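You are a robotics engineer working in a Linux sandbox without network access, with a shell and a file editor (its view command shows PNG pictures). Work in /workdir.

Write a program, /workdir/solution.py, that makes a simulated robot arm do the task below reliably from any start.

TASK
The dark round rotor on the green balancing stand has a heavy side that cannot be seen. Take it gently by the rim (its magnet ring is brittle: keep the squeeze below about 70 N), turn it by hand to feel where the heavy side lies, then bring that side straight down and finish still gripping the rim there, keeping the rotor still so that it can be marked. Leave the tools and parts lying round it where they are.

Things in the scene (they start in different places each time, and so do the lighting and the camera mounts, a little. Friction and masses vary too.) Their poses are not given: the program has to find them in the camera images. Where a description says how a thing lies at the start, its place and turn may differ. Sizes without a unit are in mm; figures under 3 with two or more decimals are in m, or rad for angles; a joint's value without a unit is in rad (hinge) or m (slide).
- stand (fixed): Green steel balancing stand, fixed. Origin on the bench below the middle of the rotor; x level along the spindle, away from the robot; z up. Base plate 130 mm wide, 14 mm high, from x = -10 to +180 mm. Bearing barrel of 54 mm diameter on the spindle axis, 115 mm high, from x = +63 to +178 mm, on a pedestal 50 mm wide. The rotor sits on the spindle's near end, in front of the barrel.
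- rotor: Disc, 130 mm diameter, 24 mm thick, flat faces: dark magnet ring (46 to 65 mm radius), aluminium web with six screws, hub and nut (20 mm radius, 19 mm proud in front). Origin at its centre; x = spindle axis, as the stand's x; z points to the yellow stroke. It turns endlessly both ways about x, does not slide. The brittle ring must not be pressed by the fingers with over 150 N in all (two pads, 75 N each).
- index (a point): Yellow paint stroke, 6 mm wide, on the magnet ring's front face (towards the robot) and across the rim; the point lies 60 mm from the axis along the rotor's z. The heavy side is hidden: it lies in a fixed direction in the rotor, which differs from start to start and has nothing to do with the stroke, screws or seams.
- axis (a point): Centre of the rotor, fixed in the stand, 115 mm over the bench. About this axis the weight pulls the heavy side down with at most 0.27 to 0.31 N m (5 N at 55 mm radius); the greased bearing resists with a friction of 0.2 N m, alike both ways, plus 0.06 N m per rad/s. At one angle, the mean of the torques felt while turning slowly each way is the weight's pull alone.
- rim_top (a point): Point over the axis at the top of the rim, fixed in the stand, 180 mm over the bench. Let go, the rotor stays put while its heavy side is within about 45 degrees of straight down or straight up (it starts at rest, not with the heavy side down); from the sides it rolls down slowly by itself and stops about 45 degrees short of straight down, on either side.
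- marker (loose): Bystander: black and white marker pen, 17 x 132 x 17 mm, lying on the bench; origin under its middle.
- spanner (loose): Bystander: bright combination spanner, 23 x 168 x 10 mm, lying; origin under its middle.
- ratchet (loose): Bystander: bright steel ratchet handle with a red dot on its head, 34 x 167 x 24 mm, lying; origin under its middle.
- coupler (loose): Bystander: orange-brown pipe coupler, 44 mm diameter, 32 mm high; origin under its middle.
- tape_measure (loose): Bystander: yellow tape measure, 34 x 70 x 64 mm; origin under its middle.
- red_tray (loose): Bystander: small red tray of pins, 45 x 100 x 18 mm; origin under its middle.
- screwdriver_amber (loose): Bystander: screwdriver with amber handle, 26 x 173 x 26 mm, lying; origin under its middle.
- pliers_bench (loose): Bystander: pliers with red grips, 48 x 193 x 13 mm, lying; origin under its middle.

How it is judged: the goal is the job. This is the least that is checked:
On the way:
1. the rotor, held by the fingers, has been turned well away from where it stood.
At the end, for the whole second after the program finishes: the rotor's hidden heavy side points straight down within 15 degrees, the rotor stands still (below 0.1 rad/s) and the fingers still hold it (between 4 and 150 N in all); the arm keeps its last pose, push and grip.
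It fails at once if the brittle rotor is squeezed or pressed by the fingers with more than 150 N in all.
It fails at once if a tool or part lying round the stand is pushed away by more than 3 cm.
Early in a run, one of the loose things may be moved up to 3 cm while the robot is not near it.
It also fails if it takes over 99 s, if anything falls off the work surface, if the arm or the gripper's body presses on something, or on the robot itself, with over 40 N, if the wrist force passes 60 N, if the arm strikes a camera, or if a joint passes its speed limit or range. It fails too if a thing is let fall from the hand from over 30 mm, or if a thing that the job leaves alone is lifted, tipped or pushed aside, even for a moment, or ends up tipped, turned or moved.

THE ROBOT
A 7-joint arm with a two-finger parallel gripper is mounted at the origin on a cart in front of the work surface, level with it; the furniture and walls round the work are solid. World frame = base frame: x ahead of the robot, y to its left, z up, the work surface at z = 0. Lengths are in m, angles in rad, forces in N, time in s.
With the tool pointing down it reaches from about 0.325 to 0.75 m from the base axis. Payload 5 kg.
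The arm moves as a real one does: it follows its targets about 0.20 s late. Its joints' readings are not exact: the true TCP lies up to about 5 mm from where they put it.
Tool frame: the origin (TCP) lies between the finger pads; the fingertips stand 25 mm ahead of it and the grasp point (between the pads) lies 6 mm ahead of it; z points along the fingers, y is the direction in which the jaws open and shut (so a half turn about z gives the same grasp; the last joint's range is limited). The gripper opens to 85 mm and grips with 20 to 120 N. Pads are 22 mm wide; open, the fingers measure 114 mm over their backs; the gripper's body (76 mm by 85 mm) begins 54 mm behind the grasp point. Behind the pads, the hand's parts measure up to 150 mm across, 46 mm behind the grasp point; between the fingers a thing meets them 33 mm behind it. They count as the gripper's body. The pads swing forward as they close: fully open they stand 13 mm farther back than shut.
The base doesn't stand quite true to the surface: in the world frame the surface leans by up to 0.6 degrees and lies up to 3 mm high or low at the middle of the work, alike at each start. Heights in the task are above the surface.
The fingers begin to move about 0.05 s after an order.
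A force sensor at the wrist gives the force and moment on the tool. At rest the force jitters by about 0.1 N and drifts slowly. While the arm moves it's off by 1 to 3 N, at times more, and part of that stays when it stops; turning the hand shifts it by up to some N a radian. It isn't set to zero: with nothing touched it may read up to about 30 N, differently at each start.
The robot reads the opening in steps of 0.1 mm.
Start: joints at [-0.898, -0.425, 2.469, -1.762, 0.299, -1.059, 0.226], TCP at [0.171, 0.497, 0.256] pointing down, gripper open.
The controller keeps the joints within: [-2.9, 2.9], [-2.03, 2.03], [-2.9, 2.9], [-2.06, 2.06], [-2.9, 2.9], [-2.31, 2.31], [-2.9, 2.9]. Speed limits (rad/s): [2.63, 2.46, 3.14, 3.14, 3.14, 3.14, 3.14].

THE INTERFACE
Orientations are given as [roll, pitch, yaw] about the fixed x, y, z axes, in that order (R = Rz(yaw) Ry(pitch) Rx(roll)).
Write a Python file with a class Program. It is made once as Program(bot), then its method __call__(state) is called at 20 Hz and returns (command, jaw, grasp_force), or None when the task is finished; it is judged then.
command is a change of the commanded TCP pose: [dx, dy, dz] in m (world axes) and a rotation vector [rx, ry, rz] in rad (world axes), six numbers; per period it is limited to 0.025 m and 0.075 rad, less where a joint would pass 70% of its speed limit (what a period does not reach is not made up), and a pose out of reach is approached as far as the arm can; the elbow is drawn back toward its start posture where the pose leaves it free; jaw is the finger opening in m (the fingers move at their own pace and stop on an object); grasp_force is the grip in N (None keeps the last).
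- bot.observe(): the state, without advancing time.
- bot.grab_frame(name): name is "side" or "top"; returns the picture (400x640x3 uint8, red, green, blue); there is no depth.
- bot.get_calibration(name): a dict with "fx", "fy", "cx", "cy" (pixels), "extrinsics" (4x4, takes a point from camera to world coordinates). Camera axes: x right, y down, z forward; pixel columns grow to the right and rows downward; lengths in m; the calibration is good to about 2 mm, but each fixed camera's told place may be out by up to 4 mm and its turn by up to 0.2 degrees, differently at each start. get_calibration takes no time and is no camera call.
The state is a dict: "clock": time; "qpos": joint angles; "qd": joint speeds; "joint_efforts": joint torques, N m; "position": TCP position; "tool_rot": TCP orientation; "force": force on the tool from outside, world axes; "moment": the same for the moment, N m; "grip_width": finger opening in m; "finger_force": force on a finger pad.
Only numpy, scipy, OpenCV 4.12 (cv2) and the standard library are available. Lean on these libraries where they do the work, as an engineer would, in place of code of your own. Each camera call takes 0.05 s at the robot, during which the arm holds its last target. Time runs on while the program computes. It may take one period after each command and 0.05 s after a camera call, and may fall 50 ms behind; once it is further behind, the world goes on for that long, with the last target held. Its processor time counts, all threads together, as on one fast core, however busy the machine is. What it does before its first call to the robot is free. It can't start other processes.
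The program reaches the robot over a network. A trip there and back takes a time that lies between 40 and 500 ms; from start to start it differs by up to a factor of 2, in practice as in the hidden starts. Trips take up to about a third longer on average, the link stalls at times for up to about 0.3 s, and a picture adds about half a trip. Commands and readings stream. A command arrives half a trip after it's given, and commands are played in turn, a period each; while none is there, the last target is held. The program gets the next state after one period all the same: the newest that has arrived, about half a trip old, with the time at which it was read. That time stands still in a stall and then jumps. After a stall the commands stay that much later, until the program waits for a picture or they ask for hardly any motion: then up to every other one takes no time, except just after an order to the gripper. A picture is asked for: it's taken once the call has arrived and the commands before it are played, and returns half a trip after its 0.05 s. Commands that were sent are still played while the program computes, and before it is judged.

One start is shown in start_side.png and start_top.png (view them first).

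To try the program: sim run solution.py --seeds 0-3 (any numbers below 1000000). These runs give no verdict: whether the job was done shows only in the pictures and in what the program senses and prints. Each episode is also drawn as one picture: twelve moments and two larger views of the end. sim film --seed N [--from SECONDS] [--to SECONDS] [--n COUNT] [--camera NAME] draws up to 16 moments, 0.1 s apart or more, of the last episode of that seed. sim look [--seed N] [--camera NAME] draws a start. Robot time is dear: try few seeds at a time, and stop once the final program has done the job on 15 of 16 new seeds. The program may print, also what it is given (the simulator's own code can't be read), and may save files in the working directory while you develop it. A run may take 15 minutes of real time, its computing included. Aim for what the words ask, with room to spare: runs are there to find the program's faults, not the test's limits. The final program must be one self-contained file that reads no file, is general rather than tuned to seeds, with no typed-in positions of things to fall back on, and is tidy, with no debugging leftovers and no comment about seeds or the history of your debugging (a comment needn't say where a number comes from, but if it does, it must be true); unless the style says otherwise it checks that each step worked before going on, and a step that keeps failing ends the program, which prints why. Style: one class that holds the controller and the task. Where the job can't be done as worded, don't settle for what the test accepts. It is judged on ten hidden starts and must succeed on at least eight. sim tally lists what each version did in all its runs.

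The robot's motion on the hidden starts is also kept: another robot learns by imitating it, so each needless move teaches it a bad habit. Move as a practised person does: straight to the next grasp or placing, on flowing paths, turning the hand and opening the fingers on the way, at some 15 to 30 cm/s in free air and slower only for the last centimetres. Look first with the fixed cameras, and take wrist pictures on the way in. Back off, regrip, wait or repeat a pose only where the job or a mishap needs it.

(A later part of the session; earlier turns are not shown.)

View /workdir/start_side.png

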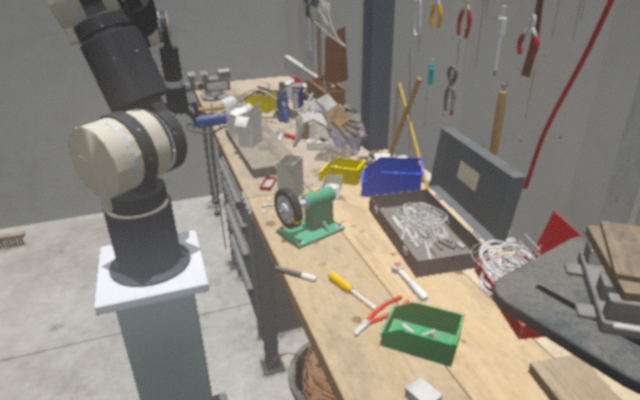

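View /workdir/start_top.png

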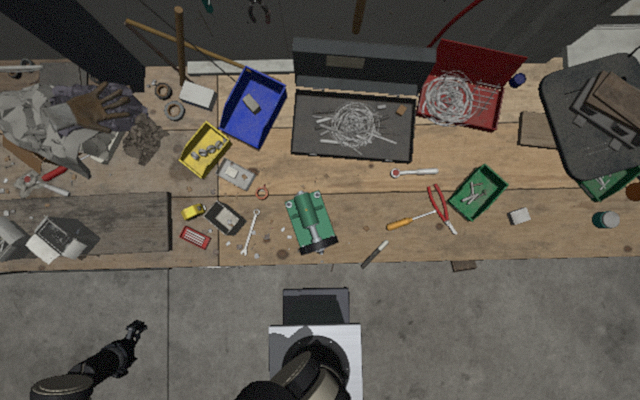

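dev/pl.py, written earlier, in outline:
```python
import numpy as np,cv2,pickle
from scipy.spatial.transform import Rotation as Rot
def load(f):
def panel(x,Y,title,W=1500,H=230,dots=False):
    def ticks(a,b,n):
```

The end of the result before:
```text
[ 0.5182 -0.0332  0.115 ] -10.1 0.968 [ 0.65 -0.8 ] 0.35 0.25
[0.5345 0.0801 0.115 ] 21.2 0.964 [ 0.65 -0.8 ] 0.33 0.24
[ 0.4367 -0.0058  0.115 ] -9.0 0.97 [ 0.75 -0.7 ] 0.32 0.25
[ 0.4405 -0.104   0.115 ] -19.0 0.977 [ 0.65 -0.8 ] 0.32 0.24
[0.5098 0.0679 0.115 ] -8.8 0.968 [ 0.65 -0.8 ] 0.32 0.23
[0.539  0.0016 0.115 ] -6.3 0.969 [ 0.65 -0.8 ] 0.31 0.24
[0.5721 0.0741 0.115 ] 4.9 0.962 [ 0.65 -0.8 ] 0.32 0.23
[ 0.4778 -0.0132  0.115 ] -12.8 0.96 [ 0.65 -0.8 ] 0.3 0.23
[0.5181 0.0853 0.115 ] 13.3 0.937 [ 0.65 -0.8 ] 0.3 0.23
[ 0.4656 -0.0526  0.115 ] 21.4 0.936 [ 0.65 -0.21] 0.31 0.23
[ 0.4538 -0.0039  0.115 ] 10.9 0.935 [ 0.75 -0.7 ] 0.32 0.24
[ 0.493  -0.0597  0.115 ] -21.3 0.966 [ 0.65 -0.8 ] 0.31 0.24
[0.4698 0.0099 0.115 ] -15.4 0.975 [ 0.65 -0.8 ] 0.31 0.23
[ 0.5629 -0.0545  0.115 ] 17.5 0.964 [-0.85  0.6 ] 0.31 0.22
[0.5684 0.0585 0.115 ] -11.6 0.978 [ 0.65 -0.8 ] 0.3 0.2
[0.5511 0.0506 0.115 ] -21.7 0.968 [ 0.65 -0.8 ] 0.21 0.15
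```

```bash
cd /workdir; cat solution.py dev/logger.py > dev/logged.py; sim run dev/logged.py --seeds 0-3; ls data/r_*
```

```text
seed 0: ran (22.37 s, 0.05 s of it while the program computed)
  peaks (forces smoothed over 0.04 s; joint_speed as a share of its limit): {'wrist_N': 41.53, 'joint_speed': 0.44}
  printed:
    t=0.0 stand [ 0.437 -0.006  0.115] -9 | want (-1, 1) 1.45 plan 0.75..-0.70
    t=14.1 grip 176 sd 39 -> rel 93 -> rest 44 True | want (np.float64(-1.0),) 0.88 plan 0.05..-0.83
    Holding the rotor after 2 strokes; heavy side reckoned -0.0 degrees from straight down.
      feel alone at grip 179 sd 17 turned -83
      feel alone at grip 37 sd 21 turned -43
seed 1: ran (22.83 s, 0.08 s of it while the program computed)
  peaks (forces smoothed over 0.04 s; joint_speed as a share of its limit): {'wrist_N': 27.53, 'joint_speed': 0.37}
  printed:
    t=0.0 stand [0.534 0.08  0.115] 21 | want (-1, 1) 1.45 plan 0.65..-0.80
    t=14.0 grip 166 sd 55 -> rel 84 -> rest 44 False | want (np.float64(-1.0),) 1.15 plan 0.35..-0.80
    Holding the rotor after 2 strokes; heavy side reckoned -0.0 degrees from straight down.
      feel alone at grip 166 sd 20 turned -83
      feel alone at grip 28 sd 25 turned -43
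seed 2: ran (23.54 s, 0.06 s of it while the program computed)
  peaks (forces smoothed over 0.04 s; joint_speed as a share of its limit): {'wrist_N': 32.24, 'joint_speed': 0.43}
  printed:
    t=0.0 stand [ 0.441 -0.104  0.115] -19 | want (-1, 1) 1.45 plan 0.65..-0.80
    t=14.3 grip -170 sd 47 -> rel 106 -> rest 44 False | want (np.float64(-1.0),) 1.15 plan 0.35..-0.80
    Holding the rotor after 2 strokes; heavy side reckoned -0.1 degrees from straight down.
      feel alone at grip -166 sd 17 turned -83
      feel alone at grip 45 sd 26 turned -44
seed 3: ran (23.49 s, 0.08 s of it while the program computed)
  peaks (forces smoothed over 0.04 s; joint_speed as a share of its limit): {'wrist_N': 28.96, 'joint_speed': 0.4}
  printed:
    t=0.0 stand [ 0.518 -0.033  0.115] -10 | want (-1, 1) 1.45 plan 0.65..-0.80
    t=14.0 grip 147 sd 33 -> rel 64 -> rest 44 False | want (np.float64(-1.0),) 1.15 plan 0.35..-0.80
    Holding the rotor after 2 strokes; heavy side reckoned +0.3 degrees from straight down.
      feel alone at grip 137 sd 23 turned -83
      feel alone at grip 44 sd 43 turned -44
seed 0 drawn, picture: /workdir/pics/film_25_0.png
seed 1 drawn, picture: /workdir/pics/film_25_1.png
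seed 2 drawn, picture: /workdir/pics/film_25_2.png
seed 3 drawn, picture: /workdir/pics/film_25_3.png
4 run
data/r_437_-6.est
data/r_437_-6.log
data/r_441_-104.est
data/r_441_-104.log
data/r_518_-33.est
data/r_518_-33.log
data/r_534_80.est
data/r_534_80.log
```

```bash
cd /workdir; cat > dev/a8.py <<'E'
import sys; sys.path.insert(0,'dev')
from pl import *
from scipy.ndimage import uniform_filter1d as uf
cols=[]
for f in sys.argv[1:]:
    pose,D=load(f); t=D['clock']; R=Rot.from_euler('xyz',D['tool_rot']); Rs=Rot.from_euler('z',pose[2])
    z=Rs.inv().apply(R.apply([0,0,-1])); th=np.arctan2(-z[:,1],z[:,2])
    m=(D['finger_force']<.2)&(D['grip_width']>.032); Rm=R.as_matrix(); n=len(t); F0=D['force'][m].mean(0)
    A=np.concatenate([np.tile(np.eye(3),(n,1,1)),np.stack([np.cross(Rm[:,:,k],F0) for k in range(3)],2),np.cross(Rm[:,:,2],[0,0,-1.])[:,:,None]],2)
    x=np.linalg.lstsq(A[m].reshape(-1,7),D['moment'][m].ravel(),rcond=None)[0]; M=D['moment']-A@x; print(F0,x,M[m].std(0))
    F=D['force']-F0; Ft=R.inv().apply(F); Mt=R.inv().apply(M)
    tauF=-(Mt[:,1]-(.168+.064)*Ft[:,0]); W=1900//len(sys.argv[1:])
    cols.append(np.vstack([panel(t,np.c_[th,D['grip_width']*20,D['finger_force']/20],'th,w,ff '+f,W,150),panel(t,Ft,'F tool',W),panel(t,uf(np.c_[tauF],7,axis=0),'tau F',W),panel(t,np.where(m[:,None],uf(Rs.inv().apply(F)*m[:,None],11,axis=0),np.nan),'F air',W,dots=True),panel(t,np.c_[D['circle'][:,:2],D['plane'][:,0],D['relief']]*1e3,'cy cz ax uia uir',W),panel(t,D['qpos'],'q',W)]))
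cv2.imwrite('pics/plot.png',np.hstack(cols))
E
python3 dev/a8.py data/r_437_-6.log data/r_441_-104.log data/r_518_-33.log
```

View /workdir/pics/plot.png

View /workdir/pics/film_25_0.png

```text
[  9.375  18.699 -31.237] [ 0.034  0.063  0.042  0.003 -0.011  0.034  0.711] [0.011 0.013 0.01 ]
[ -0.791  -6.964 -26.786] [ 0.766  2.193 -0.592 -0.001 -0.071 -0.008  0.691] [0.012 0.013 0.01 ]
[ 8.672 -0.296  0.293] [0.006 0.002 0.001 0.008 0.    0.013 0.695] [0.013 0.012 0.01 ]
```

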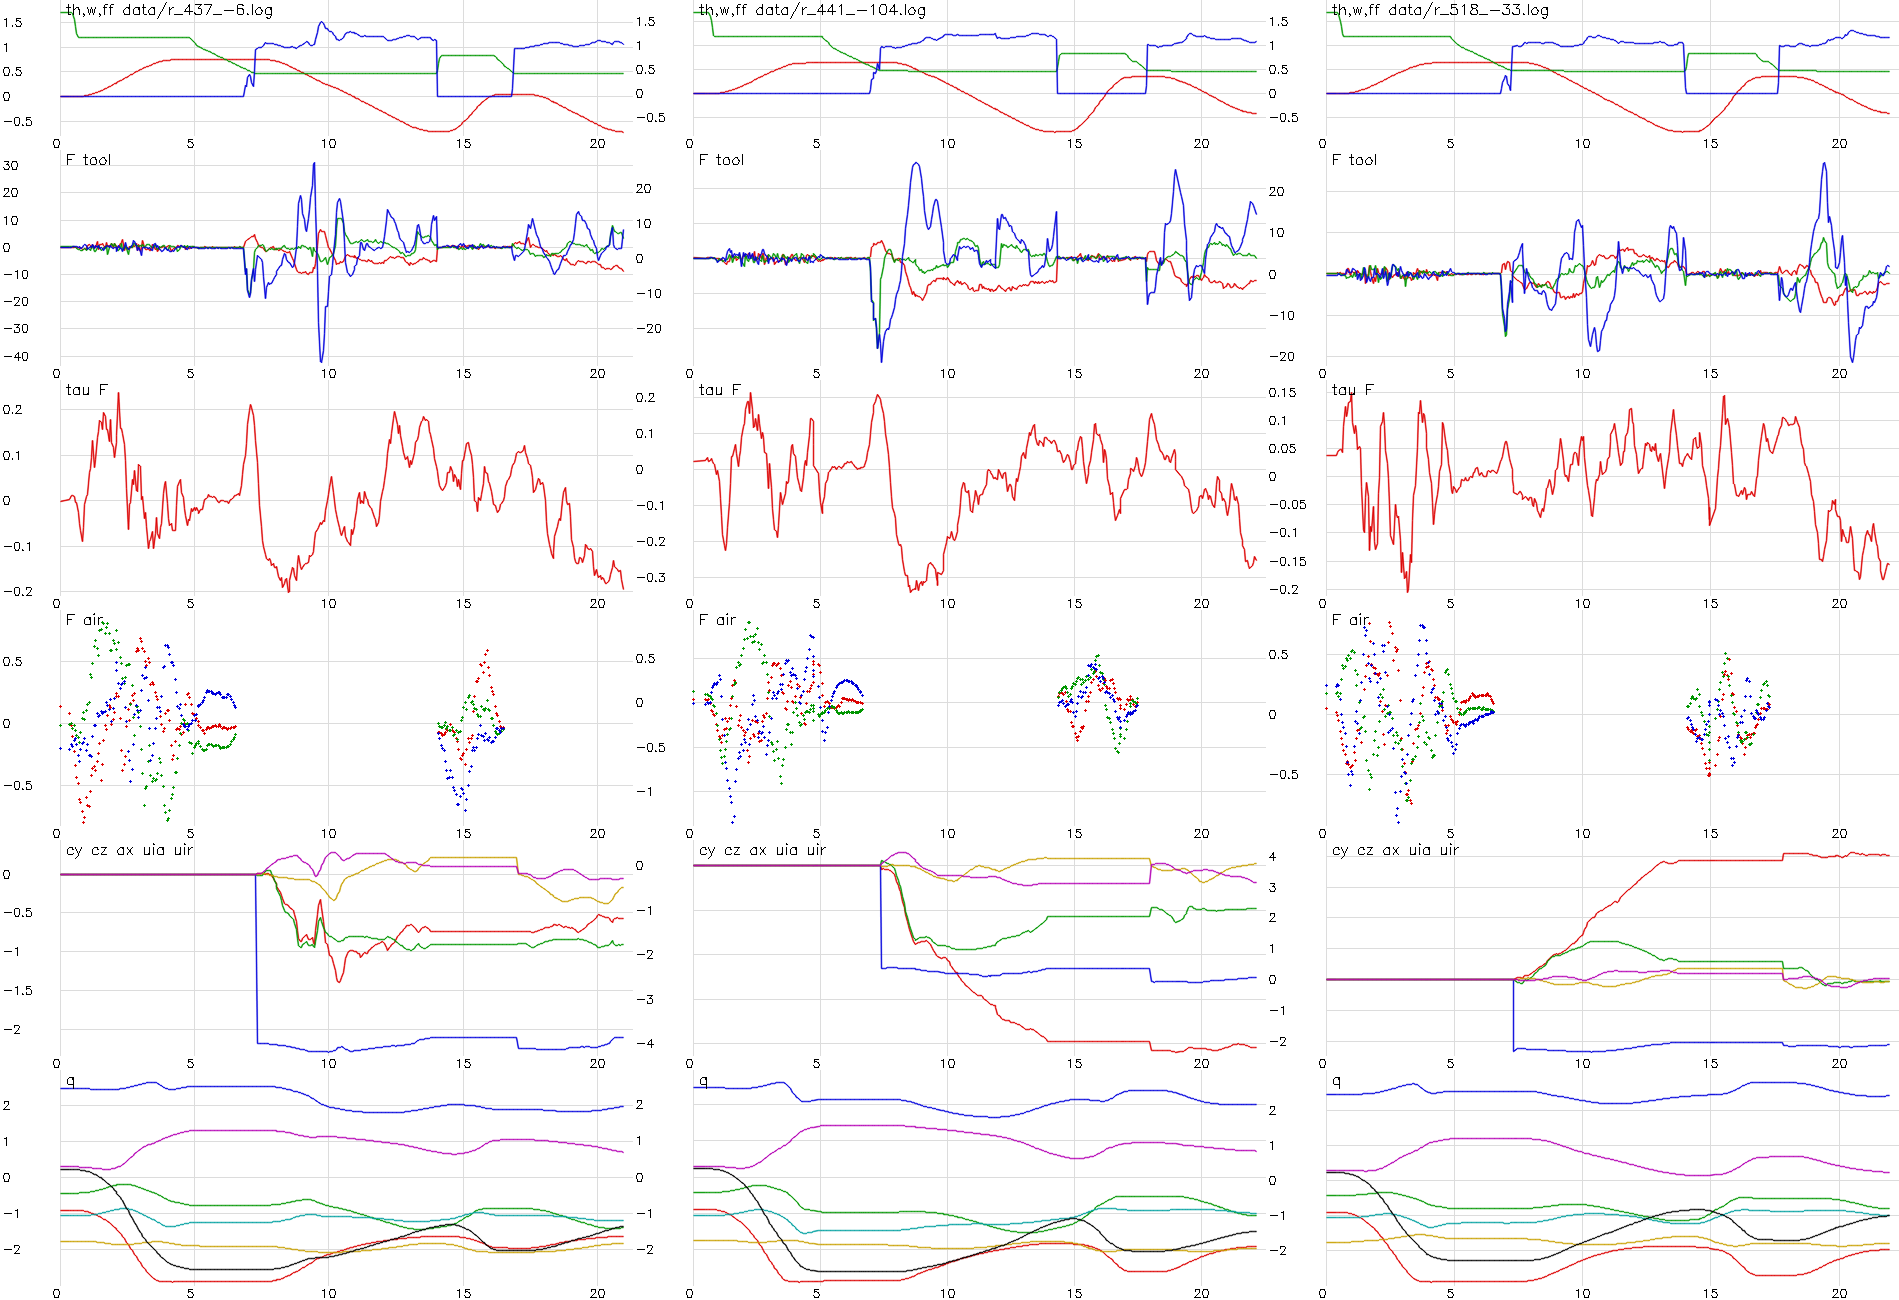

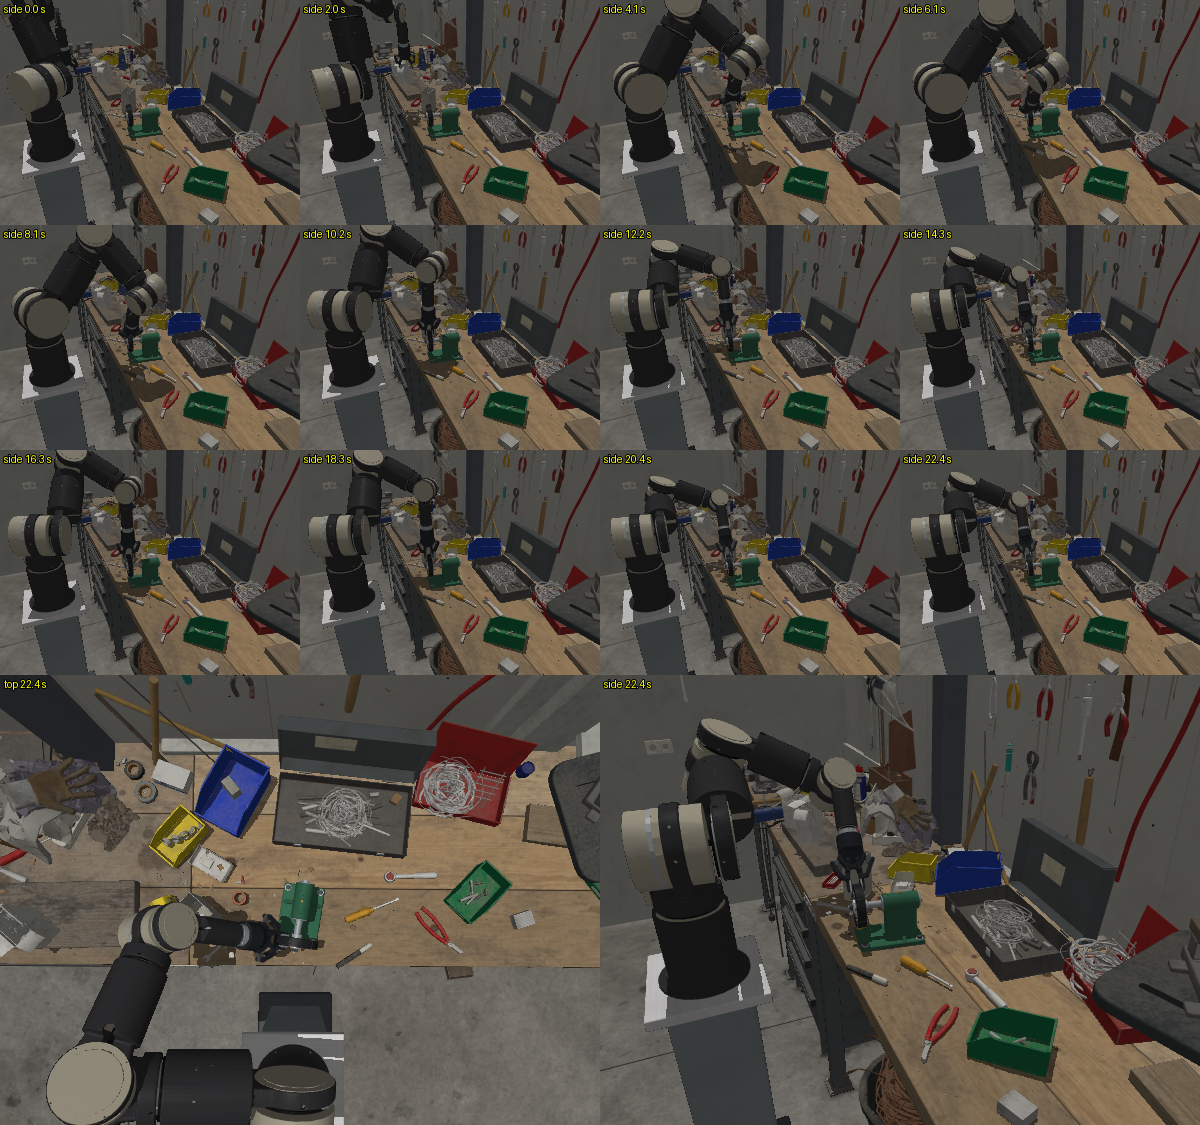

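```bash
cd /workdir; cat > dev/a9.py <<'E'
import sys; sys.path.insert(0,'dev')
from pl import *
cols=[]
for f in sys.argv[1:]:
    pose,D=load(f); t=D['clock']; R=Rot.from_euler('xyz',D['tool_rot']); 
    a=(D['finger_force']<.2)&(D['grip_width']>.032); F=R.inv().apply(D['force']-D['force'][a].mean(0)); m=t>6.5; W=1900//len(sys.argv[1:])
    Rs=Rot.from_euler('z',pose[2]); c=np.r_[pose[:2],.115]; cc=D['circle'][-1,:2]
    rad=lambda P:np.linalg.norm(Rs.inv().apply(P-c)[:,1:]-cc,axis=1)*1e3
    cols.append(np.vstack([panel(t[m],F[m],'F '+f,W,300),panel(t[m],D['qd'][m],'qd',W,450),panel(t[m],np.c_[rad(D['position']),rad(D['cp']),D['circle'][:,2]*1e3][m],'r meas, cmd',W,300),panel(t[m],np.diff(t,prepend=0)[m],'dt',W,100)]))
cv2.imwrite('pics/plot.png',np.hstack(cols))
E
python3 dev/a9.py data/r_437_-6.log data/r_441_-104.log data/r_518_-33.log
cat > dev/a10.py <<'E'
import sys,glob; sys.path.insert(0,'dev')
from pl import *
for f in sorted(glob.glob('data/*.log')):
    pose,D=load(f); m=(D['finger_force']<.2)&(D['grip_width']>.032); Rm=Rot.from_euler('xyz',D['tool_rot'][m]).as_matrix(); n=m.sum(); F0=D['force'][m].mean(0)
    G=np.cross(Rm[:,:,2],[0,0,-1.]); Dd=np.stack([np.cross(Rm[:,:,k],F0) for k in range(3)],2); I=np.tile(np.eye(3),(n,1,1)); M=D['moment'][m]-.69*G
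    print(f,F0)
    for nm,A in (('d',Dd),('d+I',np.concatenate([Dd,I],2)),('d+R',np.concatenate([Dd,Rm],2))):
        x=np.linalg.lstsq(A.reshape(3*n,-1),M.ravel(),rcond=None)[0]; print('   ',nm,x,(M-A@x).std(0).round(4)*1e3)
    rv=(Rot.from_matrix(Rm)*Rot.from_matrix(Rm[0]).inv()).as_rotvec()
    A=np.c_[np.ones(n),rv]; x=np.linalg.lstsq(A,D['force'][m],rcond=None)[0]; print('    dF/dtilt',x[1])
E
python3 dev/a10.py
```

View /workdir/pics/plot.png

```text
data/e1_44.log [  9.343  18.704 -31.283]
    d [ 0.002 -0.009  0.034] [14.4 12.7  9.5]
    d+I [ 0.003 -0.012  0.034  0.037  0.067  0.048] [13.5 12.3  9.6]
    d+R [ 0.003 -0.009  0.034 -0.002  0.027 -0.001] [13.6 12.3  9.6]
    dF/dtilt [ 0.631 -1.491 -0.507]
data/e1_53.log [  3.038 -17.254  -8.099]
    d [0.016 0.005 0.005] [13.4 10.2  9.3]
    d+I [ 0.016  0.006  0.005  0.012 -0.007  0.022] [13.3 10.1  9.2]
    d+R [ 0.016  0.005  0.005  0.002 -0.001 -0.001] [13.4 10.1  9.2]
    dF/dtilt [ 0.314 -0.572  0.355]
data/e2_53.log [  3.052 -17.197  -8.053]
    d [0.016 0.005 0.005] [12.8 11.2 10.3]
    d+I [ 0.016  0.006  0.006  0.02  -0.     0.016] [12.6 11.2 10.1]
    d+R [ 0.016  0.005  0.005  0.005 -0.003  0.003] [12.8 11.  10.2]
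    dF/dtilt [ 0.853 -2.57   0.467]
data/r_437_-6.log [  9.375  18.699 -31.237]
    d [ 0.002 -0.009  0.034] [12.8 12.9 10.2]
    d+I [ 0.003 -0.011  0.034  0.033  0.068  0.046] [11.2 13.1 10. ]
    d+R [ 0.004 -0.009  0.034 -0.     0.047 -0.003] [11.2 12.9 10.4]
    dF/dtilt [11.391 15.835  4.003]
data/r_441_-104.log [ -0.791  -6.964 -26.786]
    d [-0.002  0.015 -0.008] [12.8 13.3  9.7]
    d+I [-0.001 -0.071 -0.008  0.766  2.193 -0.592] [11.6 13.3  9.7]
    d+R [-0.002  0.015 -0.008 -0.     0.004 -0.003] [12.8 13.1  9.7]
    dF/dtilt [ -6.809  14.062 -17.771]
data/r_518_-33.log [ 8.672 -0.296  0.293]
    d [0.008 0.001 0.012] [12.8 12.2  9.7]
    d+I [0.008 0.    0.013 0.005 0.002 0.001] [12.8 12.2  9.7]
    d+R [ 0.012  0.     0.015  0.025  0.001 -0.035] [12.5 12.3  9.8]
    dF/dtilt [18.174 19.827 -9.875]
data/r_534_80.log [  2.949 -17.241  -8.159]
    d [0.016 0.005 0.005] [12.6 10.6  9.9]
    d+I [ 0.016  0.006  0.006  0.027 -0.004  0.023] [12.4 10.5  9.4]
    d+R [0.016 0.005 0.005 0.004 0.001 0.001] [12.5 10.7  9.5]
    dF/dtilt [ 0.464 -0.686 -1.32 ]
```

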